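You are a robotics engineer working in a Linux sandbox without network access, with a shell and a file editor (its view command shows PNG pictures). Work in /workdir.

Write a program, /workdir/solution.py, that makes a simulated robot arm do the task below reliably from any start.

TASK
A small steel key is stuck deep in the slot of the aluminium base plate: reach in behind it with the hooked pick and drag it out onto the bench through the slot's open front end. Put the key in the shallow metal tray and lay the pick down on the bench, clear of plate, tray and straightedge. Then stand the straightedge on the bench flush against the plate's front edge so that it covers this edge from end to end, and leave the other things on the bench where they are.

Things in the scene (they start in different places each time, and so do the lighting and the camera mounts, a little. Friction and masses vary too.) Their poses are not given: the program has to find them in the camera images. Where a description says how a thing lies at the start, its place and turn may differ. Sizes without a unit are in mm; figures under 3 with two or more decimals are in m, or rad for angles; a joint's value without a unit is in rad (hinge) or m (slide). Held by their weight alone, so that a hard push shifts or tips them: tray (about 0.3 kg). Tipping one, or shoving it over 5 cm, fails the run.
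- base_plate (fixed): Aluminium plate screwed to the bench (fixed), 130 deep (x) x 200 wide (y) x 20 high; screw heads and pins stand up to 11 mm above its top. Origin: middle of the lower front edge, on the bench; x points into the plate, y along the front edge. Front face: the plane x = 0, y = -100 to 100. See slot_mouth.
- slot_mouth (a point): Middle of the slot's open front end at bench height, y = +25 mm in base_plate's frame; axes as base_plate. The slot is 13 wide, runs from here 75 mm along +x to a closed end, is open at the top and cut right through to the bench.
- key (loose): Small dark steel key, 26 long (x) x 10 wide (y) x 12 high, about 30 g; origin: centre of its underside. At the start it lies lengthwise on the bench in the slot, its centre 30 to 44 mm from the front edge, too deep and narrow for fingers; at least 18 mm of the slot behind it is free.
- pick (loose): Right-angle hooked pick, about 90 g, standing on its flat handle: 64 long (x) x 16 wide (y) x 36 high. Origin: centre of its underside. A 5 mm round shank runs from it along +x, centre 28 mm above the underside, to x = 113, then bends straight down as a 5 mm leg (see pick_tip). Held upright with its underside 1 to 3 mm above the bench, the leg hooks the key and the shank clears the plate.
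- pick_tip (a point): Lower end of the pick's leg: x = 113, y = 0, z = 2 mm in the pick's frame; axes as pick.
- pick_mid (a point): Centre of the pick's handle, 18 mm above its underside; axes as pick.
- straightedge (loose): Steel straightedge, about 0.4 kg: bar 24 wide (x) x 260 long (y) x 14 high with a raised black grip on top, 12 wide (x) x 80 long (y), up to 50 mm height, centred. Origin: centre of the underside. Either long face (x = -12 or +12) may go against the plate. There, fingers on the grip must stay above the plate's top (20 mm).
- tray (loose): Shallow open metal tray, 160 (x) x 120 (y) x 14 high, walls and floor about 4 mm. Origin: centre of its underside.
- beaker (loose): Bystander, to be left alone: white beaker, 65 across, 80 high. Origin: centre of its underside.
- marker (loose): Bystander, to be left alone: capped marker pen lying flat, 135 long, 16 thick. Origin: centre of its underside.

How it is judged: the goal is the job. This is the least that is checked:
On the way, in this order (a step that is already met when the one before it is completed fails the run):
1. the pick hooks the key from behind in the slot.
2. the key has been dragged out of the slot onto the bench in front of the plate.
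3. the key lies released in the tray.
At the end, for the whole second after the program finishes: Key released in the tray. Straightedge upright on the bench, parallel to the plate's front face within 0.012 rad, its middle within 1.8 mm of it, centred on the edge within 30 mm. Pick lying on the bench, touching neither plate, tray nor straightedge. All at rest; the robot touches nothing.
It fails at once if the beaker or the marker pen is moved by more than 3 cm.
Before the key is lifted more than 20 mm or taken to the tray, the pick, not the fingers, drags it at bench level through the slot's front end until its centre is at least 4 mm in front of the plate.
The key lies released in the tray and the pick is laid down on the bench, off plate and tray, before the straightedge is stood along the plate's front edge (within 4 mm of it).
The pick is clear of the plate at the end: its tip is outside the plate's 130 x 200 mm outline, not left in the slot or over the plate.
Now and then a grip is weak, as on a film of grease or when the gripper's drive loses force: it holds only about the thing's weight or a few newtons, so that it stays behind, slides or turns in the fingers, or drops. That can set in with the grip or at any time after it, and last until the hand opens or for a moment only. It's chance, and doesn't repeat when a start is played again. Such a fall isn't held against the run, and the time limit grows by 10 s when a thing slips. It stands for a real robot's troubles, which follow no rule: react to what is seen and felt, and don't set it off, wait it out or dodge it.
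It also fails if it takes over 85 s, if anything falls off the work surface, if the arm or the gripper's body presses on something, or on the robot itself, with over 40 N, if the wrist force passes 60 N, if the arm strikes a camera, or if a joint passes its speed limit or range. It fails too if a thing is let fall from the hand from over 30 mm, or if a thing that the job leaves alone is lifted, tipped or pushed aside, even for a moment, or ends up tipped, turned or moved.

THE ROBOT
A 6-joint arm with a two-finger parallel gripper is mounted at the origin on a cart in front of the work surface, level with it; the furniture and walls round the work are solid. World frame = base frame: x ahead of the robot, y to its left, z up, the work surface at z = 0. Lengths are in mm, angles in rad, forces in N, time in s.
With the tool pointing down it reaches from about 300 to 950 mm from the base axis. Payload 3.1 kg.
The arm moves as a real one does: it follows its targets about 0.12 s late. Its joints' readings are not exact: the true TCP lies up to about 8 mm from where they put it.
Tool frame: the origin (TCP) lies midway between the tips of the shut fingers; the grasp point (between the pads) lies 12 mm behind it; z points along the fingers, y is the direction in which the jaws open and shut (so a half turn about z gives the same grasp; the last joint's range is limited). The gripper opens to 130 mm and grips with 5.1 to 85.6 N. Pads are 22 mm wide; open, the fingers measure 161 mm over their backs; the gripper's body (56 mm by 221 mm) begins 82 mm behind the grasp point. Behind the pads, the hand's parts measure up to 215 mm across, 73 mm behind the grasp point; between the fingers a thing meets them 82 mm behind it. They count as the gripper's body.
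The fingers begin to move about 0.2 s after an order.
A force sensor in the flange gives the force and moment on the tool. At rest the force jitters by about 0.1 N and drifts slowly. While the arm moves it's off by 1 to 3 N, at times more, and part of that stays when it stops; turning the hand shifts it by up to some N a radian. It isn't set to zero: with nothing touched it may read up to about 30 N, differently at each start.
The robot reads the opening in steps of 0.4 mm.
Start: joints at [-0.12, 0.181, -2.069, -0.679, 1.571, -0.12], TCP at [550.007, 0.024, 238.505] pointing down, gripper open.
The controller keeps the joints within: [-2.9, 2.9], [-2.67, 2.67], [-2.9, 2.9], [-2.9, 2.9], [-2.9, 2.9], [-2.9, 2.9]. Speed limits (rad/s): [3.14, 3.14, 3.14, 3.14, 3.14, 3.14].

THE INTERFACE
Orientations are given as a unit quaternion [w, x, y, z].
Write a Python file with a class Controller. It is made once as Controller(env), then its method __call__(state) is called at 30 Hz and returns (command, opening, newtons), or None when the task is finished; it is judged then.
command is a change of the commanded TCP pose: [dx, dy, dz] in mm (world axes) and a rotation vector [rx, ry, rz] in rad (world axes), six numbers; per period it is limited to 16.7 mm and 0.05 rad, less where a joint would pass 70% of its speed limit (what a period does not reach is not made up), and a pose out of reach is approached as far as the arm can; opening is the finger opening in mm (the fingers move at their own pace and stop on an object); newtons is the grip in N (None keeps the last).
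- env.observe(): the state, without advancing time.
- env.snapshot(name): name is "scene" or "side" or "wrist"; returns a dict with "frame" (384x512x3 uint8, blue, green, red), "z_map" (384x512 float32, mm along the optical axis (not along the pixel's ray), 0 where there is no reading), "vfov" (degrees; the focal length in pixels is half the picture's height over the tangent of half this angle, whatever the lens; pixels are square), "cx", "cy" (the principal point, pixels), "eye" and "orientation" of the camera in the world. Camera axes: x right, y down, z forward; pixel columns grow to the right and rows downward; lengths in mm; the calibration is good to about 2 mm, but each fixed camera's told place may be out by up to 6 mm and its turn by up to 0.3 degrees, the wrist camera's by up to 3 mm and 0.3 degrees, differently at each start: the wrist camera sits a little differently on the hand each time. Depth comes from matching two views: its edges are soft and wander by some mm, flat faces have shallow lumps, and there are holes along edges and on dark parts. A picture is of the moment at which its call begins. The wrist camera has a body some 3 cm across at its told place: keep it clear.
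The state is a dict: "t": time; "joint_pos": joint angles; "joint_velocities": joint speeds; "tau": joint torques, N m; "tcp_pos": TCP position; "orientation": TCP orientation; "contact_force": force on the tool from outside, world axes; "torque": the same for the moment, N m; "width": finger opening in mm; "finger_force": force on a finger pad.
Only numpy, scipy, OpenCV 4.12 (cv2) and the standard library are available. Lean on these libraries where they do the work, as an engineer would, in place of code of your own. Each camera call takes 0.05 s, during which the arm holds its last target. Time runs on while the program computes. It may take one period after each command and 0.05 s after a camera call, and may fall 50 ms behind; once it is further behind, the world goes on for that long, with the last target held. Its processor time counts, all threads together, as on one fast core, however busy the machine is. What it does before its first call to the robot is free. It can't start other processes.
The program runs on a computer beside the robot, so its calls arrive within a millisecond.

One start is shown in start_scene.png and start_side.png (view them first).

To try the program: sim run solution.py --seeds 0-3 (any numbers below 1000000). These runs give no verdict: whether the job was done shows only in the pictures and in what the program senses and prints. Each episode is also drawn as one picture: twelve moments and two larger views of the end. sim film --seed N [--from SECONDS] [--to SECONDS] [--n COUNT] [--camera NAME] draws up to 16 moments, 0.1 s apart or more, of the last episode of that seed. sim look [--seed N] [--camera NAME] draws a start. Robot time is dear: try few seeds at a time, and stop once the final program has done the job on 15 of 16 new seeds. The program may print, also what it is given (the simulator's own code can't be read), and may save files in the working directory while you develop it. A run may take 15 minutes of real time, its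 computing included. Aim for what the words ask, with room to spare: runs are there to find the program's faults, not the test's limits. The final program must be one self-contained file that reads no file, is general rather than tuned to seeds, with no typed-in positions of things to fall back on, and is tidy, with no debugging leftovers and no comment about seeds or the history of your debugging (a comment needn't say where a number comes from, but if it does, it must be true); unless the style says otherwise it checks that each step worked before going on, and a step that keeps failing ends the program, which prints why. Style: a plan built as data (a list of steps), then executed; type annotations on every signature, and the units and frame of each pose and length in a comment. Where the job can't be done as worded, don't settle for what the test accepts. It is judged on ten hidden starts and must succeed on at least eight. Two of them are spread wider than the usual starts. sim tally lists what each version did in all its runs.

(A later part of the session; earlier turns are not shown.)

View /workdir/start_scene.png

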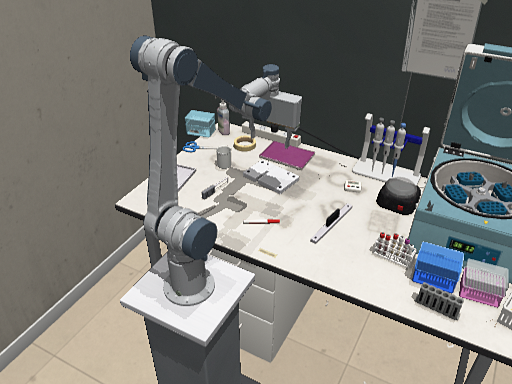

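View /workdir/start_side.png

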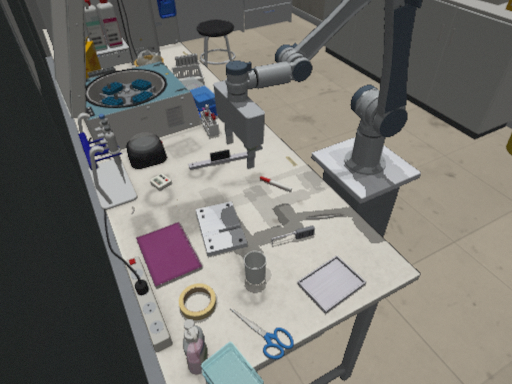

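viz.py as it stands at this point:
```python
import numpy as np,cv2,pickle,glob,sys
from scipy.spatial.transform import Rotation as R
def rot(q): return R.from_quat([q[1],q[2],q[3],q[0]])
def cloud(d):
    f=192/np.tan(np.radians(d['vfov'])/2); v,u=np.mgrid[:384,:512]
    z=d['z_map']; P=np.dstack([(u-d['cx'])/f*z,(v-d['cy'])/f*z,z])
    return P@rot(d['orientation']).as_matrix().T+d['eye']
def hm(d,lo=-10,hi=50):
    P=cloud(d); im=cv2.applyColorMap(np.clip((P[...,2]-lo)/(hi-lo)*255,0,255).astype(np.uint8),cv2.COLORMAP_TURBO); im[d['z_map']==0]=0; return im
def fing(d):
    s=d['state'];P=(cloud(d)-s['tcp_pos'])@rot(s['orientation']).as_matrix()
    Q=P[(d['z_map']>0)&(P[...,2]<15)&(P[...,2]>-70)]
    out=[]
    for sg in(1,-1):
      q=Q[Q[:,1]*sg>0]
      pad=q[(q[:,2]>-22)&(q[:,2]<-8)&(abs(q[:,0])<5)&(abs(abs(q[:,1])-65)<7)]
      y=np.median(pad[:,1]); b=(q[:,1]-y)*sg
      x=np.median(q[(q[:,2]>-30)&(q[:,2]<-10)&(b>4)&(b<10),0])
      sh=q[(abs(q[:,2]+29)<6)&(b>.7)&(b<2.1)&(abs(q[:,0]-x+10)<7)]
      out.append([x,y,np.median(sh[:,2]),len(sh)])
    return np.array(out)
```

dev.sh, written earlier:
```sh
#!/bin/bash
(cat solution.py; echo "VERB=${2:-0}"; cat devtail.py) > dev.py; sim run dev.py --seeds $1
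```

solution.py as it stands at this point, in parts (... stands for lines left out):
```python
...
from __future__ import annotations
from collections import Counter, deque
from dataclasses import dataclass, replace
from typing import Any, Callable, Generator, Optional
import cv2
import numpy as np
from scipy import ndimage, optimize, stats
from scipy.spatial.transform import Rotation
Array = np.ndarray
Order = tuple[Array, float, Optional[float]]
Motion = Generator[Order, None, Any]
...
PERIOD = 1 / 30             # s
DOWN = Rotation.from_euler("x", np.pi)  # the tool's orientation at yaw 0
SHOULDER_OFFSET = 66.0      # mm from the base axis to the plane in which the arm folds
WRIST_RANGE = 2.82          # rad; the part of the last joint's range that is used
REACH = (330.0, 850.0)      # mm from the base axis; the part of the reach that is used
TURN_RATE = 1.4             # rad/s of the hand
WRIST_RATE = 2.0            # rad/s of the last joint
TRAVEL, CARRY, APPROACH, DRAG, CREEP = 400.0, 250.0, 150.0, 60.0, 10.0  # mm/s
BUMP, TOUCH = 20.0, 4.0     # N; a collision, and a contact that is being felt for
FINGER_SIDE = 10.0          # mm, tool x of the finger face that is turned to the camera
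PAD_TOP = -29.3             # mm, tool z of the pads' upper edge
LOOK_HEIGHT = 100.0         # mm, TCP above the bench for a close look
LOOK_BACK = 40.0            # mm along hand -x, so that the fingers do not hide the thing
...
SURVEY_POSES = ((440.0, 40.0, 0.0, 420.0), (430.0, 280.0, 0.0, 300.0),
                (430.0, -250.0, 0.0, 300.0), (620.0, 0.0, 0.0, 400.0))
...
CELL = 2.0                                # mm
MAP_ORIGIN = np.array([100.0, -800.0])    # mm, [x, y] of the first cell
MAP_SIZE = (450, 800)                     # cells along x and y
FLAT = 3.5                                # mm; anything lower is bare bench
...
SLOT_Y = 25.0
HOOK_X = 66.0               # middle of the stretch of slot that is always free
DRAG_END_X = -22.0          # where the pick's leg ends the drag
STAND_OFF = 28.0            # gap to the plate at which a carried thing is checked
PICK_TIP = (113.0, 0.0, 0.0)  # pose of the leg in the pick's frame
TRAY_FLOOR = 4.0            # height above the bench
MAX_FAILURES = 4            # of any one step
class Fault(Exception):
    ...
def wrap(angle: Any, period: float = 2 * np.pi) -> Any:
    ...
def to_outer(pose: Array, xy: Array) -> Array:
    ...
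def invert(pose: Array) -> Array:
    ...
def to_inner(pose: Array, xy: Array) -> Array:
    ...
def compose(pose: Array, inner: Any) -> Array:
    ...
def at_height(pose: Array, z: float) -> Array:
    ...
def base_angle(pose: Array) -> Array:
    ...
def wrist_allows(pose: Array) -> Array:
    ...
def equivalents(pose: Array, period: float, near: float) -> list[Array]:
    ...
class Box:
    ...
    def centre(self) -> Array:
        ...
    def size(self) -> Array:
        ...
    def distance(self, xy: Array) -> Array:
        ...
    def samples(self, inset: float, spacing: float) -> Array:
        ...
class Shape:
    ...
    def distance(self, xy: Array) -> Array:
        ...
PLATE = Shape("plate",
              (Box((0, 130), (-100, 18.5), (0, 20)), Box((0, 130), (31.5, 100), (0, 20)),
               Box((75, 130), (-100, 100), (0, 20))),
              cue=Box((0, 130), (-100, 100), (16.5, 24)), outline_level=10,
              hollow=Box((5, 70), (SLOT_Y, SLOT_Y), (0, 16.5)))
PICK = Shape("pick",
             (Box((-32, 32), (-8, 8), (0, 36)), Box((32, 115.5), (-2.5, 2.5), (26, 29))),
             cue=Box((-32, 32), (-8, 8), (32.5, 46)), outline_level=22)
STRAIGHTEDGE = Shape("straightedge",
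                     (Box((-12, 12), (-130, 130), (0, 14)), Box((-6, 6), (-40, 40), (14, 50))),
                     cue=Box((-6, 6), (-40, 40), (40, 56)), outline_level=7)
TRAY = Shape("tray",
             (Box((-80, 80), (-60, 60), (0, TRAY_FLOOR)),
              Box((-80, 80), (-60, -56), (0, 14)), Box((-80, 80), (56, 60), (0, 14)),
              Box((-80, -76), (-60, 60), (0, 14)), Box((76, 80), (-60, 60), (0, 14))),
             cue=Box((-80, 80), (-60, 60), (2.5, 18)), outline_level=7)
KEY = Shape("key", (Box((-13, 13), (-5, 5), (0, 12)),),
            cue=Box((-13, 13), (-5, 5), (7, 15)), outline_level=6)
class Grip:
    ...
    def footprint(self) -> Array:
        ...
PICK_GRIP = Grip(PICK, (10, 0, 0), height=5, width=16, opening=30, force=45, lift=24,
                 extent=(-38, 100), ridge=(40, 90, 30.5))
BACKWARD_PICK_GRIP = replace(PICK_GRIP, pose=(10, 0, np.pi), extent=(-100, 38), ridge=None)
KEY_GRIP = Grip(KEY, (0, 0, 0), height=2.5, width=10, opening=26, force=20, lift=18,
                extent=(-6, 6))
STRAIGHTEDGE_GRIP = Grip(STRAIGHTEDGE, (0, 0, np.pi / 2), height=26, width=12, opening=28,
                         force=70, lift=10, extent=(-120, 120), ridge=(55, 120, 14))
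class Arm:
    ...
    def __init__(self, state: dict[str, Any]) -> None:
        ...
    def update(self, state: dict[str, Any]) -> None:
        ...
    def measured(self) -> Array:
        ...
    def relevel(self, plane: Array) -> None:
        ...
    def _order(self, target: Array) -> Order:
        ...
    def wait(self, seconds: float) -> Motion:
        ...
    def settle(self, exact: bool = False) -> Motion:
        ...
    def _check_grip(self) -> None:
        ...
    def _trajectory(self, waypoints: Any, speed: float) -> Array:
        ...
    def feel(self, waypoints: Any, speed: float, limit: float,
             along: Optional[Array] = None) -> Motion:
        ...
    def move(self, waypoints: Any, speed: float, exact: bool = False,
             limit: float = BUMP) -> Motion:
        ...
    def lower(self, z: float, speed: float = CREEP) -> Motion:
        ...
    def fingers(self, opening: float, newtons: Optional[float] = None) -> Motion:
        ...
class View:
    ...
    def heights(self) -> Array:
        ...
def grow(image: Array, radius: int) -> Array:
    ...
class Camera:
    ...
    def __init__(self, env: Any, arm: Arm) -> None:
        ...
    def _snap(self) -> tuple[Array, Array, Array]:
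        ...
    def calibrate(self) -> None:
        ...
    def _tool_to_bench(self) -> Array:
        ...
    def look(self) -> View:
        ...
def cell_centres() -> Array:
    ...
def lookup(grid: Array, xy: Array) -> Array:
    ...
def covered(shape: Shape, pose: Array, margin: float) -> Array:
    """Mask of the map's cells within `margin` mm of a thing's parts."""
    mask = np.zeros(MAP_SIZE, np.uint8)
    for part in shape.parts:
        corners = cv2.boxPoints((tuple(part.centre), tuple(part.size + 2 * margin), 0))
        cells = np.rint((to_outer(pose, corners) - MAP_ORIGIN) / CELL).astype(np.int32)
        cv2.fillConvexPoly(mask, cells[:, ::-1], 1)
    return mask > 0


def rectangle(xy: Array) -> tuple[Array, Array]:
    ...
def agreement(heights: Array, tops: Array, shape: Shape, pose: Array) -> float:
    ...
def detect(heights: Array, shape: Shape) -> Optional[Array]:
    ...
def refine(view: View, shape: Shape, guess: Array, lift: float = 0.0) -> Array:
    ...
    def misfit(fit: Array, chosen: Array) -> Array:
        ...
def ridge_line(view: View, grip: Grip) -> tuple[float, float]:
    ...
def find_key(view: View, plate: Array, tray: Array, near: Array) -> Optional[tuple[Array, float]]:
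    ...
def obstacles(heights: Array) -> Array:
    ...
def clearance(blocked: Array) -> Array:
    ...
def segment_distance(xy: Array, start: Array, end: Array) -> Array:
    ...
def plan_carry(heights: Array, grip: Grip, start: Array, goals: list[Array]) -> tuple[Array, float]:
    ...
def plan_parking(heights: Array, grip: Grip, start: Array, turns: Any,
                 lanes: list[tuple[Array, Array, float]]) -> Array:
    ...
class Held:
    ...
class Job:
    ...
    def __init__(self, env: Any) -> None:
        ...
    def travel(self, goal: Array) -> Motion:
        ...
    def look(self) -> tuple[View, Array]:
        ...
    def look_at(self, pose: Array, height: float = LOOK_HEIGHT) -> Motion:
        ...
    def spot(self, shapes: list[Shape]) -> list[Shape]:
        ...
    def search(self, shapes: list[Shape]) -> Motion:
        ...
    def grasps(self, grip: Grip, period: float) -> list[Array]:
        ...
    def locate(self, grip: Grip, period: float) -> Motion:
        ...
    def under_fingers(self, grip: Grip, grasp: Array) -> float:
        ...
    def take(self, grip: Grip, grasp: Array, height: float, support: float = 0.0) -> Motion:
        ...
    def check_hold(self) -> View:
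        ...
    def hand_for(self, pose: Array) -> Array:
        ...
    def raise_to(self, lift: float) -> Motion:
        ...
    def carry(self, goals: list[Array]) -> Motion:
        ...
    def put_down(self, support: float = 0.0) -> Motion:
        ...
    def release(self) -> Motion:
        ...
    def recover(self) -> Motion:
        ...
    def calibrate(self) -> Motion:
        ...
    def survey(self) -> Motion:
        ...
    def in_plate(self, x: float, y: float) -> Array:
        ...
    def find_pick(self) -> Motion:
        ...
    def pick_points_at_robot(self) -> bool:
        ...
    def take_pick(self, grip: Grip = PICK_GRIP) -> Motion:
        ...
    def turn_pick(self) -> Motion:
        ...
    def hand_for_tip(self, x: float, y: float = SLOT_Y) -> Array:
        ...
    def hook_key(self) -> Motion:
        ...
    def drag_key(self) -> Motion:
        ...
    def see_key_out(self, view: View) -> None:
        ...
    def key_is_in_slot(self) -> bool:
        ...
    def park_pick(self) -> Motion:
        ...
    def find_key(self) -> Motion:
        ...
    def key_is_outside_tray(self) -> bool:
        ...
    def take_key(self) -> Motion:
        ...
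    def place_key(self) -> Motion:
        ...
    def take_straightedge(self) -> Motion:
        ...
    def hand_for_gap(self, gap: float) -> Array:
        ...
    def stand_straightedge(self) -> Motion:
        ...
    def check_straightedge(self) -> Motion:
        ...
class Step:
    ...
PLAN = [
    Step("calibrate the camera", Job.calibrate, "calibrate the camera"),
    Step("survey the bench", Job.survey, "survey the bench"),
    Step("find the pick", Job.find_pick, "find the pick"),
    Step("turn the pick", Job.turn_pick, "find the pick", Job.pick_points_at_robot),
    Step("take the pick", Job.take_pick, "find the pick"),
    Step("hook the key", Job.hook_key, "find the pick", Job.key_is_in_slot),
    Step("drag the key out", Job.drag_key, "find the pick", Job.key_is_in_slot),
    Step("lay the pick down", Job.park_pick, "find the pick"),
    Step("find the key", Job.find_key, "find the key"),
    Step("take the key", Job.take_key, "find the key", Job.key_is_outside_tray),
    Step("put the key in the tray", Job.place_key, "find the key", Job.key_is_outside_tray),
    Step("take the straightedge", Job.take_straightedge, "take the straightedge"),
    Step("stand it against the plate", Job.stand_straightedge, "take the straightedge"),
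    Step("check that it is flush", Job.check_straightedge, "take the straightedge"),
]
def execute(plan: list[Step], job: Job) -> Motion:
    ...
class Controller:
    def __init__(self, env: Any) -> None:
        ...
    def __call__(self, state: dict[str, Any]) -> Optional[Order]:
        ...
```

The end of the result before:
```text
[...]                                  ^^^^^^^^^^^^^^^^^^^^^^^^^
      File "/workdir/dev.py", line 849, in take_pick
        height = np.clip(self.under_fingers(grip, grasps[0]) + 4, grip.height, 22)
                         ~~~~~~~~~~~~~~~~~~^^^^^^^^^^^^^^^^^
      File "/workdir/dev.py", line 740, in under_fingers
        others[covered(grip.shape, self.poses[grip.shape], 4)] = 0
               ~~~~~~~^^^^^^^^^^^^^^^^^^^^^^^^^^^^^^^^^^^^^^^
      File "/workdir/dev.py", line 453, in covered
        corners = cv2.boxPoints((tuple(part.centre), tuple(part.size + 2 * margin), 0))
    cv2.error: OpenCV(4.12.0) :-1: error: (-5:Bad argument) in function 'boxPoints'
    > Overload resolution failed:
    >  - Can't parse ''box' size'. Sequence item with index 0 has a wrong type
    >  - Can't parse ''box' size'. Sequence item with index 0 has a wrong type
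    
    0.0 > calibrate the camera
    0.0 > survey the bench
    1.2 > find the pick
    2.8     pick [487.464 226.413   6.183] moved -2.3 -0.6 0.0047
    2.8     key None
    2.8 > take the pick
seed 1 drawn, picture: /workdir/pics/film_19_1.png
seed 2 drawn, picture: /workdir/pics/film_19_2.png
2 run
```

```bash
cd /workdir; sed -i 's/corners = cv2.boxPoints((tuple(part.centre), tuple(part.size + 2 \* margin), 0))/corners = part.centre + (part.size \/ 2 + margin) * [[1, 1], [1, -1], [-1, -1], [-1, 1]]/' solution.py; wc solution.py; ./dev.sh 1 1
```

```text
 1057  6167 51695 solution.py
seed 1: ran (40.03 s, 0.19 s of it while the program computed)
  peaks (forces smoothed over 0.04 s; joint_speed as a share of its limit): {'wrist_N': 31.11, 'joint_speed': 0.44}
  printed:
    0.0 > calibrate the camera
    0.0 > survey the bench
    1.2 > find the pick
    3.0     pick [542.055 145.615   1.581] moved -1.4 -1.1 0.0101
    3.0     key None
    3.0 > take the pick
    5.2 > hook the key
    5.2     carry [542.  155.6   1.6] [453.7  59.3   0.9] [465.5 -37.    0.2] lift 24
    5.7     ridge lift 22.9 sunk 0.1 slope 0.008 ff 45 w 15.7
    5.7     pick [540.661 147.972   1.581] moved 0.0 0.2 -0.0029
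    7.3     ridge lift 22.9 sunk -0.1 slope 0.001 ff 45 w 15.7
    7.3     pick [454.374 -37.237   0.179] moved 0.0 -0.0 0.0034
    8.3     ridge lift 25.6 sunk -0.4 slope 0.001 ff 45 w 15.7
    8.3     pick [547.449 -20.055   0.184] moved -0.0 -0.5 0.0026
    8.3     plate [596.778 -37.894   6.463] moved -2.0 0.8 0.0009
    9.8     feel False [556.71 -21.75   0.17   9.89] goal [555.87 -19.7    0.18   7.  ]
    10.6     ridge lift 1.6 sunk 0.1 slope 0.005 ff 45 w 15.7
    10.6     pick [545.663 -20.282   0.174] moved 0.0 0.6 -0.0053
    10.6 > drag the key out
    12.4     ridge lift 2.9 sunk -0.7 slope -0.004 ff 45 w 15.7
    12.4     pick [460.449 -38.327   0.18 ] moved 0.0 -0.3 0.0028
    13.6     ridge lift 24.3 sunk -0.2 slope 0.004 ff 45 w 15.7
    13.6     pick [455.752 -11.082   0.181] moved 0.0 0.1 -0.0005
    13.6     key (array([-41.01,  19.93,  -6.11]), 0.0)
    13.6 > lay the pick down
    13.6     carry [464.9 -11.    0.2] [412.4  11.5   0.2] [359.9  34.    0.2] lift 24
    14.8     ridge lift 24.1 sunk -0.2 slope 0.009 ff 45 w 15.7
    14.8     pick [352.943  31.96    0.179] moved -0.0 0.0 0.0008
    15.2     feel False [360.71  34.41   0.18  12.73] goal [359.85  33.98   0.18   9.  ]
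    15.9     feel True [360.14  34.1    0.18   4.57] goal [359.85  33.98   0.18   3.5 ]
    17.4     pick [347.788  31.703   0.179] moved -2.6 -0.2 -0.0006
    17.4 > find the key
    18.4     key (array([-40.72,  19.78,  -6.03]), 0.0)
    18.4 > take the key
    20.8 > put the key in the tray
    20.8     carry [553.2 -25.7   0.4] [506.5 206.4   0.4] [509.9 388.6   0.4] lift 20
    23.6     feel False [509.13 390.3    0.44  14.09] goal [509.88 388.59   0.43  10.5 ]
    24.4     feel False [510.12 390.63   0.44   5.55] goal [509.88 388.59   0.43   5.  ]
    26.5     key (array([-0.07, -2.16, -2.64]), 4.0)
    26.5 > take the straightedge
    28.9     straightedge [ 500.089 -334.755    1.786] moved -0.6 -0.5 0.0174
    31.0 > stand it against the plate
    31.0     carry [ 500.1 -334.8    0.2] [ 528.8 -139.9    1.8] [557.4 -45.    1.8] lift 15
    31.5     ridge lift 14.6 sunk -0.7 slope -0.004 ff 70 w 11.8
    31.5     straightedge [ 498.423 -335.911    1.785] moved 0.1 0.9 0.0020
    33.9     ridge lift 10.4 sunk -0.7 slope 0.007 ff 70 w 11.8
    33.9     straightedge [557.844 -46.219   3.323] moved 0.0 -0.8 -0.0001
    33.9     plate [597.884 -38.388   6.461] moved 1.0 -0.7 -0.0018
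    36.1     feel True [587.08 -42.96   1.74  27.62] goal [590.07 -39.62   1.75  28.  ]
    36.6     feel True [587.14 -42.68   1.74  25.34] goal [588.89 -39.83   1.75  24.5 ]
    37.9 > check that it is flush
    38.6     plate [598.381 -38.463   6.462] moved 0.5 -0.2 0.0006
    38.6     straightedge [587.121 -42.958   3.319] moved 0.1 0.1 0.0029
    straightedge: gap -0.1 mm, skew -0.0009 rad, -2.4 mm off centre
    38.6 s: done
    runs/1799221555.50.pkl
seed 1 drawn, picture: /workdir/pics/film_20_1.png
1 run
```

View /workdir/pics/film_20_1.png

```bash
cd /workdir; cat > lg.py <<'E'
from viz import *
rec,log=pickle.load(open(sys.argv[1],'rb')); a,b=map(float,sys.argv[2:4]); k=int(sys.argv[4]) if len(sys.argv)>4 else 1
np.set_printoptions(suppress=True,linewidth=200)
for l in [l for l in log if a<=l['t']<=b][::k]:
    r=rot(l['orientation']); x=r.apply([1,0,0]); 
    print('%.2f'%l['t'],l['target'].round(3),l['tcp_pos'].round(2),round(np.arctan2(x[1],x[0]),4),r.apply([0,0,1])[:2].round(4),l['contact_force'].round(1),l['torque'].round(2),round(l['width'],1),round(l['finger_force']))
E
python3 lg.py runs/1799221555.50.pkl 8.3 12.4 2;echo; python3 lg.py runs/1799221555.50.pkl 34 38 2
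```

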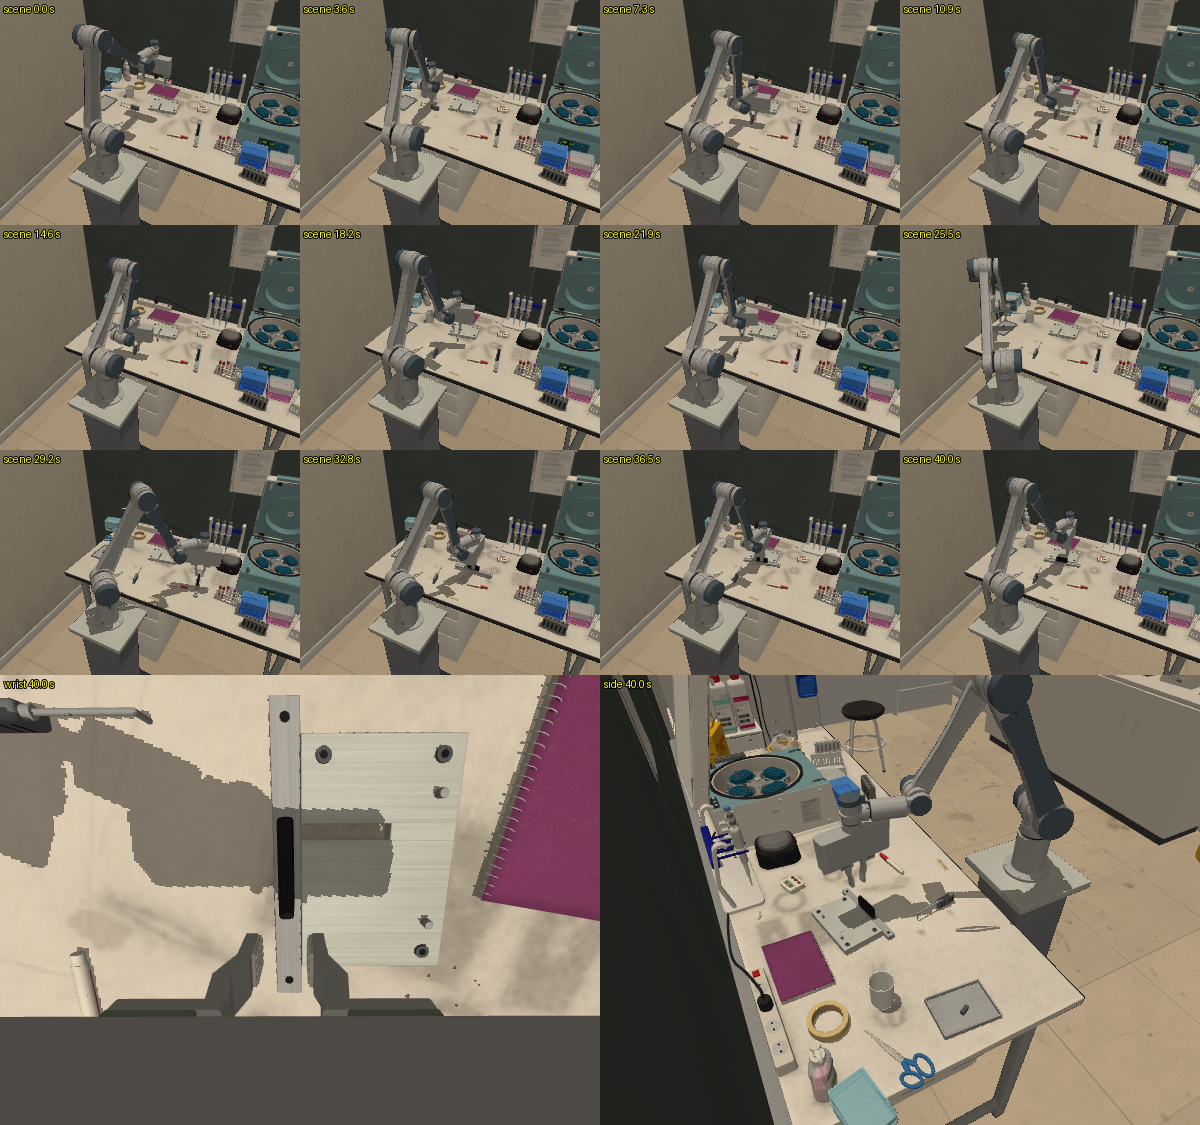

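```text
8.30 [558.08  -20.507   0.178  29.   ] [557.21 -17.75  26.51] 0.1811 [-0.0105  0.0086] [ 1.4 -5.8 -3.5] [-0.04  0.01 -0.1 ] 15.7 45
8.42 [557.482 -20.288   0.178  29.531] [557.22 -18.36  26.04] 0.1805 [-0.0116  0.0075] [ 1.6 -5.8 -3.5] [-0.03  0.02 -0.11] 15.7 45
8.48 [556.009 -19.748   0.177  29.046] [557.11 -18.45  25.82] 0.1799 [-0.0121  0.0072] [ 1.8 -5.7 -3.9] [-0.04  0.02 -0.09] 15.7 45
8.55 [555.87  -19.697   0.177  29.   ] [556.9  -18.42  25.59] 0.179 [-0.0124  0.0069] [ 1.9 -5.5 -3.3] [-0.03  0.01 -0.09] 15.7 45
8.62 [555.87  -19.697   0.177  29.   ] [556.28 -18.24  25.3 ] 0.1786 [-0.0127  0.0067] [ 1.5 -5.5 -3.8] [-0.02  0.04 -0.08] 15.7 45
8.68 [555.87  -19.697   0.177  29.   ] [555.94 -18.12  25.19] 0.1785 [-0.0125  0.0066] [ 1.7 -5.6 -3.7] [-0.01  0.02 -0.1 ] 15.7 45
8.75 [555.87  -19.697   0.177  29.   ] [555.64 -18.08  25.06] 0.1785 [-0.0126  0.0066] [ 2.  -5.8 -3.5] [-0.04  0.03 -0.09] 15.7 45
8.82 [555.87  -19.697   0.177  29.   ] [555.47 -18.09  25.  ] 0.1784 [-0.0126  0.0065] [ 1.6 -5.9 -3.4] [-0.01  0.03 -0.1 ] 15.7 45
8.88 [555.87  -19.697   0.177  29.   ] [555.43 -18.18  25.  ] 0.1783 [-0.0126  0.0066] [ 1.7 -5.6 -3.5] [-0.02  0.03 -0.08] 15.7 45
8.95 [555.87  -19.697   0.177  29.   ] [555.46 -18.26  25.  ] 0.1777 [-0.0123  0.0082] [ 1.7 -5.5 -3.8] [-0.03  0.02 -0.09] 15.7 45
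9.02 [555.87  -19.697   0.177  29.   ] [555.44 -19.18  25.  ] 0.1767 [-0.0123  0.0081] [ 2.  -5.8 -4.1] [-0.04  0.03 -0.11] 15.7 45
9.08 [555.87  -19.697   0.177  29.   ] [555.41 -20.16  25.  ] 0.1756 [-0.0124  0.0077] [ 2.1 -5.8 -3.9] [-0.04  0.02 -0.09] 15.7 45
9.15 [555.87  -19.697   0.177  29.   ] [555.38 -20.92  25.03] 0.1747 [-0.0123  0.0074] [ 2.2 -5.6 -3.5] [-0.03  0.02 -0.1 ] 15.7 45
9.22 [555.87  -19.697   0.177  27.833] [555.33 -21.57  25.  ] 0.1739 [-0.0125  0.0072] [ 2.  -5.5 -3.5] [-0.04  0.01 -0.09] 15.7 45
9.28 [555.87  -19.697   0.177  25.5  ] [555.05 -21.95  24.31] 0.1733 [-0.0137  0.0072] [ 2.1 -5.2 -3. ] [-0.04  0.   -0.08] 15.7 45
9.35 [555.87  -19.697   0.177  23.167] [554.81 -22.04  22.42] 0.1732 [-0.0152  0.0073] [ 1.7 -5.8 -3.5] [-0.04  0.02 -0.08] 15.7 45
9.42 [555.87  -19.697   0.177  20.833] [555.16 -22.11  20.47] 0.1733 [-0.0144  0.0071] [ 1.7 -5.4 -3.6] [-0.03  0.04 -0.08] 15.7 45
9.48 [555.87  -19.697   0.177  18.5  ] [555.43 -22.19  18.3 ] 0.1733 [-0.0139  0.007 ] [ 1.9 -5.5 -3.5] [-0.03  0.02 -0.1 ] 15.7 45
9.55 [555.87  -19.697   0.177  16.167] [555.74 -22.21  16.08] 0.1734 [-0.0134  0.0068] [ 2.1 -5.2 -3.3] [-0.04  0.03 -0.08] 15.7 45
9.62 [555.87  -19.697   0.177  13.833] [556.02 -22.31  13.89] 0.1734 [-0.0128  0.0066] [ 1.6 -5.5 -3.1] [-0.04  0.02 -0.08] 15.7 45
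9.68 [555.87  -19.697   0.177  11.5  ] [556.25 -22.18  11.65] 0.1736 [-0.0124  0.0066] [ 2.  -5.8 -3.4] [-0.04  0.01 -0.08] 15.7 45
9.75 [555.87  -19.697   0.177   9.167] [556.47 -22.     9.41] 0.1741 [-0.012   0.0065] [ 1.7 -5.7 -2.8] [-0.03 -0.   -0.09] 15.7 45
9.82 [555.87  -19.697   0.177   7.333] [556.66 -21.84   7.16] 0.1744 [-0.0116  0.0065] [ 2.  -5.7 -3.1] [-0.03  0.03 -0.1 ] 15.7 45
9.88 [555.87  -19.697   0.177   7.   ] [556.7  -21.67   5.12] 0.1747 [-0.0117  0.0065] [ 1.8 -5.8 -3.8] [-0.03  0.03 -0.1 ] 15.7 45
9.95 [555.87  -19.697   0.177   7.   ] [556.74 -21.53   4.03] 0.175 [-0.0117  0.0065] [ 1.4 -5.8 -4. ] [-0.02  0.02 -0.08] 15.7 45
10.02 [555.87  -19.697   0.177   7.   ] [556.86 -21.45   3.77] 0.1752 [-0.0113  0.0064] [ 1.7 -5.6 -3.9] [-0.04  0.01 -0.09] 15.7 45
10.08 [555.87  -19.697   0.177   7.   ] [556.73 -21.36   3.66] 0.1753 [-0.0113  0.0063] [ 2.1 -5.9 -3.3] [-0.02  0.03 -0.1 ] 15.7 45
10.15 [555.87  -19.697   0.177   7.   ] [556.55 -21.31   3.59] 0.1753 [-0.0116  0.0064] [ 1.9 -5.8 -3.5] [-0.03  0.01 -0.09] 15.7 45
10.22 [555.87  -19.697   0.177   7.   ] [556.36 -21.19   3.56] 0.1755 [-0.0116  0.0063] [ 2.3 -6.  -3.7] [-0.02  0.01 -0.1 ] 15.7 45
10.28 [555.87  -19.697   0.177   7.   ] [555.98 -20.95   3.35] 0.1764 [-0.012  0.005] [ 2.3 -6.2 -3.6] [-0.04  0.02 -0.1 ] 15.7 45
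10.35 [555.87  -19.697   0.177   7.   ] [555.6  -20.28   3.09] 0.1774 [-0.0124  0.0051] [ 1.7 -6.1 -3.4] [-0.02  0.03 -0.1 ] 15.7 45
10.42 [555.87  -19.697   0.177   7.   ] [555.49 -19.78   3.01] 0.1772 [-0.0125  0.0051] [ 2.  -5.6 -3.7] [-0.03  0.02 -0.1 ] 15.7 45
10.48 [555.87  -19.697   0.177   7.   ] [555.5  -19.4    2.98] 0.1769 [-0.0126  0.0051] [ 2.1 -5.8 -3.2] [-0.03  0.01 -0.07] 15.7 45
10.55 [555.87  -19.697   0.177   7.   ] [555.55 -19.07   2.99] 0.1767 [-0.0124  0.0055] [ 2.3 -5.8 -3.6] [-0.02  0.02 -0.09] 15.7 45
10.62 [555.87  -19.697   0.177   7.   ] [555.56 -18.85   3.01] 0.1767 [-0.0124  0.006 ] [ 2.4 -5.5 -3.7] [-0.02  0.   -0.09] 15.7 45
10.73 [553.904 -20.066   0.177   6.879] [555.57 -18.8    3.  ] 0.1767 [-0.0123  0.0061] [ 2.1 -5.9 -3.6] [-0.03  0.03 -0.1 ] 15.7 45
10.80 [549.973 -20.803   0.177   6.879] [554.95 -18.69   2.81] 0.1765 [-0.013   0.0067] [ 2.8 -5.7 -3.2] [-0.03 -0.09 -0.09] 15.7 45
10.87 [546.042 -21.541   0.177   6.879] [551.93 -18.46   2.05] 0.1778 [-0.0147  0.0077] [ 1.9 -5.7 -4. ] [-0.05 -0.02 -0.09] 15.7 45
10.93 [542.11  -22.278   0.177   6.879] [548.13 -18.49   1.79] 0.1793 [-0.0154  0.0079] [ 2.2 -5.8 -3.8] [-0.03  0.02 -0.1 ] 15.7 45
11.00 [538.179 -23.016   0.178   6.879] [544.38 -19.35   2.02] 0.1794 [-0.0149  0.0079] [ 2.3 -6.3 -3.9] [-0.03  0.01 -0.09] 15.7 45
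11.07 [534.247 -23.754   0.178   6.879] [540.61 -20.62   2.34] 0.1788 [-0.0142  0.0078] [ 1.9 -5.5 -3.6] [-0.05  0.01 -0.1 ] 15.7 45
11.13 [530.316 -24.491   0.178   6.879] [536.73 -21.77   2.59] 0.1784 [-0.0137  0.0078] [ 2.2 -5.5 -3.9] [-0.01  0.02 -0.09] 15.7 45
11.20 [526.385 -25.229   0.178   6.879] [532.88 -22.96   2.83] 0.1781 [-0.0133  0.0074] [ 2.3 -5.6 -3.6] [-0.02  0.01 -0.09] 15.7 45
11.27 [522.453 -25.966   0.179   6.879] [528.99 -24.     3.  ] 0.1778 [-0.013   0.0072] [ 2.6 -5.5 -4.1] [-0.02  0.   -0.08] 15.7 45
11.33 [518.522 -26.704   0.179   6.879] [525.08 -24.96   3.08] 0.1778 [-0.0128  0.0071] [ 2.3 -4.8 -3.7] [-0.01 -0.01 -0.09] 15.7 45
11.40 [514.59  -27.441   0.179   6.879] [521.18 -25.84   3.17] 0.1779 [-0.0126  0.0069] [ 2.7 -5.6 -4.1] [-0.01  0.   -0.08] 15.7 45
11.47 [510.659 -28.179   0.179   6.879] [517.24 -26.68   3.21] 0.178 [-0.0126  0.0068] [ 3.1 -5.7 -4.2] [-0.01 -0.01 -0.08] 15.7 45
11.53 [506.727 -28.916   0.18    6.879] [513.35 -27.44   3.27] 0.1783 [-0.0125  0.0067] [ 2.5 -6.1 -3.8] [-0.01 -0.02 -0.08] 15.7 45
11.60 [502.796 -29.654   0.18    6.879] [509.4  -28.22   3.28] 0.1786 [-0.0124  0.0067] [ 1.9 -5.2 -3.9] [-0.01 -0.01 -0.08] 15.7 45
11.67 [498.865 -30.391   0.18    6.879] [505.5  -28.94   3.3 ] 0.1789 [-0.0124  0.0066] [ 2.  -6.3 -4.2] [-0.   -0.02 -0.11] 15.7 45
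11.73 [494.933 -31.129   0.18    6.879] [501.59 -29.67   3.32] 0.1792 [-0.0123  0.0065] [ 2.7 -5.8 -4.1] [ 0.01 -0.03 -0.07] 15.7 45
11.80 [491.002 -31.867   0.181   6.879] [497.61 -30.39   3.29] 0.1794 [-0.0124  0.0066] [ 2.4 -5.5 -3.8] [-0.02 -0.01 -0.08] 15.7 45
11.87 [487.07  -32.604   0.181   6.879] [493.69 -31.18   3.29] 0.1796 [-0.0124  0.0065] [ 2.1 -5.6 -3.5] [-0.02 -0.03 -0.09] 15.7 45
11.93 [483.139 -33.342   0.181   6.879] [489.74 -31.9    3.29] 0.1798 [-0.0124  0.0065] [ 2.7 -5.9 -3.3] [-0.02 -0.01 -0.08] 15.7 45
12.00 [479.208 -34.079   0.181   6.879] [485.85 -32.67   3.39] 0.18 [-0.0123  0.0064] [ 3.  -6.4 -4.4] [-0.02  0.01 -0.09] 15.7 45
12.07 [475.276 -34.817   0.181   6.879] [481.93 -33.39   3.51] 0.1803 [-0.0121  0.0064] [ 2.6 -5.8 -4.1] [-0.02  0.   -0.08] 15.7 45
12.13 [471.345 -35.554   0.182   6.879] [478.16 -34.18   3.77] 0.1805 [-0.0115  0.0062] [ 2.3 -5.5 -4.2] [-0.03  0.01 -0.08] 15.7 45
12.20 [469.376 -35.924   0.182   6.879] [474.47 -34.94   4.08] 0.1806 [-0.0109  0.0061] [ 2.  -5.1 -3.8] [-0.02  0.04 -0.08] 15.7 45
12.27 [469.374 -35.924   0.182   6.879] [471.67 -35.62   4.26] 0.1804 [-0.0108  0.0061] [ 1.7 -5.3 -4.1] [-0.02  0.1  -0.07] 15.7 45
12.33 [469.374 -35.924   0.182   6.879] [470.51 -36.29   4.23] 0.1796 [-0.0107  0.0061] [ 2.3 -6.  -3.6] [-0.    0.01 -0.1 ] 15.7 45

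34.02 [559.31  -44.733   1.75   35.072] [558.13 -45.94  31.95] 1.7493 [-0.0078  0.0153] [ 1.5  2.1 -8.1] [-0.02 -0.02 -0.02] 11.8 70
34.09 [563.087 -44.122   1.75   33.905] [558.77 -46.62  31.62] 1.7475 [-0.0087  0.011 ] [ 0.1  2.3 -7.7] [-0.03  0.09 -0.02] 11.8 70
34.16 [566.864 -43.512   1.749  32.738] [561.44 -46.61  30.88] 1.7466 [-0.0094  0.0085] [ 0.6  1.6 -8.2] [-0.15  0.03 -0.01] 11.8 70
34.23 [570.641 -42.901   1.748  31.571] [564.92 -45.47  29.77] 1.7469 [-0.01    0.0084] [ 0.5  2.1 -8.2] [-0.02 -0.   -0.02] 11.8 70
34.29 [574.418 -42.291   1.748  30.404] [568.66 -44.51  28.55] 1.747 [-0.0104  0.0082] [ 0.9  1.9 -8.1] [-0.04 -0.01 -0.01] 11.8 70
34.36 [578.195 -41.68    1.747  29.237] [572.42 -43.6   27.34] 1.747 [-0.0108  0.008 ] [ 1.   1.8 -7.9] [-0.05 -0.01 -0.01] 11.8 70
34.42 [581.418 -41.159   1.747  28.241] [576.21 -42.74  26.14] 1.7468 [-0.011  0.008] [ 1.4  2.  -8.8] [-0.04 -0.01 -0.  ] 11.8 70
34.49 [582.198 -41.033   1.747  28.   ] [579.65 -41.94  25.09] 1.7468 [-0.011   0.0081] [ 1.6  2.3 -8.5] [-0.05 -0.11 -0.03] 11.8 70
34.56 [582.198 -41.033   1.747  28.   ] [581.67 -41.08  24.47] 1.7471 [-0.0109  0.009 ] [ 1.9  2.2 -8. ] [-0.03 -0.09 -0.03] 11.8 70
34.62 [582.198 -41.033   1.747  28.   ] [582.41 -40.2   24.24] 1.7477 [-0.0108  0.0103] [ 1.4  2.2 -7.6] [-0.03 -0.04 -0.01] 11.8 70
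34.69 [582.198 -41.033   1.747  28.   ] [582.58 -39.63  24.17] 1.7484 [-0.011   0.0106] [ 1.2  2.2 -8.1] [-0.03 -0.01 -0.01] 11.8 70
34.76 [582.198 -41.033   1.747  28.   ] [582.59 -39.36  24.14] 1.7492 [-0.0112  0.0099] [ 1.   1.7 -8.2] [-0.04 -0.02 -0.03] 11.8 70
34.83 [582.198 -41.033   1.747  28.   ] [582.63 -39.43  24.15] 1.7488 [-0.011   0.0105] [ 1.5  2.3 -8.7] [-0.03 -0.04 -0.01] 11.8 70
34.89 [582.198 -41.033   1.747  28.   ] [582.48 -40.57  24.15] 1.7473 [-0.0113  0.0094] [ 1.3  2.  -8.5] [-0.05  0.   -0.01] 11.8 70
34.96 [582.264 -41.021   1.747  28.   ] [582.4  -41.71  24.16] 1.7457 [-0.0113  0.0086] [ 1.4  2.  -8. ] [-0.05 -0.01 -0.01] 11.8 70
35.02 [582.592 -40.962   1.747  28.   ] [582.26 -42.76  24.13] 1.7443 [-0.0116  0.0077] [ 1.2  2.  -8.1] [-0.06 -0.03 -0.02] 11.8 70
35.09 [582.986 -40.891   1.747  28.   ] [582.19 -43.75  24.14] 1.7431 [-0.0117  0.0066] [ 1.5  2.5 -8.2] [-0.06 -0.   -0.02] 11.8 70
35.16 [583.38  -40.821   1.747  28.   ] [582.1  -44.56  24.14] 1.7421 [-0.012   0.0057] [ 1.1  2.3 -8.1] [-0.03  0.04 -0.02] 11.8 70
35.23 [583.773 -40.75    1.747  28.   ] [582.28 -45.2   24.19] 1.7413 [-0.0122  0.0053] [ 0.9  2.5 -8.1] [-0.03  0.01 -0.02] 11.8 70
35.29 [584.167 -40.679   1.747  28.   ] [582.81 -45.64  24.38] 1.7407 [-0.0117  0.0052] [ 1.4  2.6 -8.5] [-0.04 -0.04 -0.03] 11.8 70
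35.36 [584.561 -40.608   1.747  28.   ] [583.29 -45.46  24.35] 1.7408 [-0.0116  0.0059] [ 1.3  2.6 -8.5] [-0.02 -0.01 -0.03] 11.8 70
35.42 [584.954 -40.538   1.747  28.   ] [583.72 -45.1   24.29] 1.741 [-0.0115  0.0074] [ 1.5  2.4 -8. ] [-0.04 -0.02 -0.01] 11.8 70
35.49 [585.348 -40.467   1.747  28.   ] [584.18 -44.89  24.3 ] 1.7413 [-0.0114  0.0074] [ 1.2  2.1 -8.2] [-0.06 -0.02  0.  ] 11.8 70
35.56 [585.742 -40.396   1.747  28.   ] [584.58 -44.59  24.24] 1.7416 [-0.0116  0.0073] [ 1.4  2.  -8.1] [-0.06 -0.02 -0.01] 11.8 70
35.62 [586.135 -40.325   1.747  28.   ] [585.01 -44.13  24.23] 1.7421 [-0.0115  0.0075] [ 1.2  2.1 -8.1] [-0.03 -0.02 -0.03] 11.8 70
35.69 [586.529 -40.255   1.747  28.   ] [585.43 -43.75  24.21] 1.7424 [-0.0116  0.0076] [ 1.2  2.3 -8.1] [-0.06 -0.03 -0.  ] 11.8 70
35.76 [586.923 -40.184   1.747  28.   ] [585.87 -43.46  24.22] 1.7427 [-0.0115  0.0077] [ 1.2  2.2 -8.1] [-0.04 -0.01 -0.02] 11.8 70
35.83 [587.316 -40.113   1.747  28.   ] [586.27 -43.21  24.19] 1.743 [-0.0115  0.0078] [ 1.1  2.6 -8.1] [-0.05 -0.02 -0.02] 11.8 70
35.89 [587.71  -40.042   1.747  28.   ] [586.72 -43.02  24.22] 1.7431 [-0.0115  0.0078] [ 0.8  2.3 -7.9] [-0.03 -0.02 -0.02] 11.8 70
35.96 [588.104 -39.972   1.747  28.   ] [586.9  -43.01  24.13] 1.7438 [-0.012   0.0072] [ 0.3  2.  -7.1] [-0.    0.2   0.07] 11.8 70
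36.02 [588.498 -39.901   1.747  28.   ] [587.08 -43.    24.03] 1.7438 [-0.0125  0.007 ] [-1.5  1.6 -6.8] [-0.12  0.56  0.17] 11.8 70
36.09 [588.891 -39.83    1.747  28.   ] [587.08 -42.96  23.81] 1.7436 [-0.0134  0.0069] [-3.   1.3 -6.6] [-0.2   0.95  0.18] 11.8 70
36.16 [588.891 -39.83    1.747  28.   ] [587.11 -42.93  23.64] 1.7434 [-0.0142  0.007 ] [-4.9  1.2 -5.3] [-0.28  1.39  0.22] 11.8 70
36.23 [588.891 -39.83    1.747  28.   ] [587.14 -42.92  23.57] 1.7433 [-0.0145  0.0071] [-5.4  0.9 -5.3] [-0.26  1.46  0.2 ] 11.8 70
36.29 [588.891 -39.83    1.747  28.   ] [587.14 -42.92  23.53] 1.7433 [-0.0146  0.0071] [-5.5  1.3 -4.7] [-0.28  1.47  0.2 ] 11.8 70
36.36 [588.891 -39.83    1.747  27.667] [587.12 -42.93  23.51] 1.7433 [-0.0147  0.0071] [-5.7  1.1 -4.8] [-0.27  1.5   0.21] 11.8 70
36.42 [588.891 -39.83    1.747  27.   ] [587.13 -42.94  23.3 ] 1.7433 [-0.0149  0.0071] [-4.4  0.9 -5. ] [-0.28  1.31  0.21] 11.8 70
36.49 [588.891 -39.83    1.747  26.333] [587.08 -42.84  22.72] 1.7433 [-0.0157  0.0074] [-2.7  1.2 -6.3] [-0.23  0.89  0.2 ] 11.8 70
36.56 [588.891 -39.83    1.747  25.667] [587.07 -42.73  21.99] 1.7432 [-0.0164  0.0079] [-2.5  1.6 -6.9] [-0.19  0.84  0.2 ] 11.8 70
36.62 [588.891 -39.83    1.747  25.   ] [587.14 -42.68  21.53] 1.7433 [-0.0161  0.0077] [-9.6  2.   0.3] [-0.12  2.34  0.19] 11.8 70
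36.69 [588.891 -39.83    1.747  24.739] [587.17 -42.68  21.47] 1.7434 [-0.0155  0.0074] [-19.3   2.4  12.6] [0.04 4.59 0.19] 11.8 70
36.76 [588.891 -39.83    1.747  24.739] [587.22 -42.66  21.47] 1.7434 [-0.0152  0.0072] [-23.1   2.7  15.6] [0.1  5.38 0.17] 11.8 70
36.83 [588.891 -39.83    1.747  24.739] [587.25 -42.68  21.5 ] 1.7434 [-0.0151  0.0072] [-23.5   2.9  15.8] [0.1  5.5  0.18] 11.8 70
36.89 [588.891 -39.83    1.747  24.739] [587.24 -42.66  21.48] 1.7435 [-0.0152  0.0072] [-23.8   2.9  15.6] [0.11 5.53 0.18] 11.8 70
36.96 [588.891 -39.83    1.747  24.739] [587.25 -42.67  21.5 ] 1.7434 [-0.0151  0.0072] [-23.5   3.1  16. ] [0.1  5.53 0.18] 11.8 70
37.02 [588.891 -39.83    1.747  24.739] [589.57 -42.49  22.27] 1.743 [-0.009   0.0081] [ 1.4  2.2 -1.8] [-0.02 -0.02 -0.02] 21.2 0
37.09 [588.891 -39.83    1.747  24.739] [590.21 -42.5   22.47] 1.7432 [-0.0075  0.0079] [ 1.4  1.8 -2.3] [-0.03 -0.02 -0.02] 26.3 0
37.16 [588.891 -39.83    1.747  24.739] [590.07 -42.47  22.15] 1.7431 [-0.008   0.0079] [ 1.   2.3 -2.5] [-0.05 -0.01 -0.01] 27.5 0
37.23 [588.891 -39.83    1.747  24.739] [590.01 -42.5   21.99] 1.7431 [-0.0083  0.008 ] [ 1.4  2.2 -2.7] [-0.05 -0.02 -0.03] 27.9 0
37.29 [588.891 -39.83    1.747  25.665] [589.96 -42.45  21.8 ] 1.7431 [-0.0086  0.0081] [ 1.4  2.4 -2.7] [-0.04 -0.01 -0.03] 27.9 0
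37.36 [588.891 -39.83    1.747  30.294] [589.95 -42.44  21.86] 1.7431 [-0.0086  0.0081] [ 1.5  2.4 -3.1] [-0.05 -0.05 -0.01] 27.9 0
37.42 [588.891 -39.83    1.747  38.628] [589.17 -42.44  23.51] 1.7429 [-0.011   0.0084] [ 1.9  2.4 -4. ] [-0.11 -0.04 -0.04] 27.9 0
37.49 [588.891 -39.83    1.747  48.686] [588.13 -42.06  28.94] 1.743 [-0.0134  0.0093] [ 2.   2.7 -4.3] [-0.04 -0.04 -0.02] 27.9 0
37.56 [588.891 -39.83    1.747  58.744] [587.78 -42.08  37.5 ] 1.743 [-0.0137  0.0091] [ 1.4  3.4 -3.5] [-0.06 -0.   -0.01] 27.9 0
37.62 [588.891 -39.83    1.747  66.024] [588.14 -42.15  47.38] 1.7431 [-0.0124  0.0088] [ 2.1  3.  -2.5] [-0.05 -0.02 -0.02] 27.9 0
37.69 [588.891 -39.83    1.747  69.601] [588.68 -42.18  56.29] 1.7431 [-0.0105  0.0085] [ 1.6  2.4 -2.2] [-0.07 -0.02 -0.02] 27.9 0
37.76 [588.891 -39.83    1.747  70.   ] [588.88 -42.04  62.22] 1.7435 [-0.0097  0.0083] [ 2.1  2.  -2.6] [-0.05 -0.01 -0.03] 27.9 0
37.83 [588.891 -39.83    1.747  70.   ] [588.75 -41.7   64.77] 1.744 [-0.0103  0.0083] [ 1.5  2.3 -2.2] [-0.05 -0.01 -0.01] 27.9 0
37.89 [588.891 -39.83    1.747  70.   ] [588.41 -41.22  65.36] 1.7447 [-0.0116  0.0084] [ 1.4  2.5 -2.9] [-0.04 -0.01 -0.01] 27.9 0
37.96 [589.061 -40.785   1.747  70.727] [588.28 -40.94  65.46] 1.7452 [-0.0123  0.0083] [ 1.4  2.5 -3. ] [-0.04 -0.01 -0.01] 27.9 0
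```

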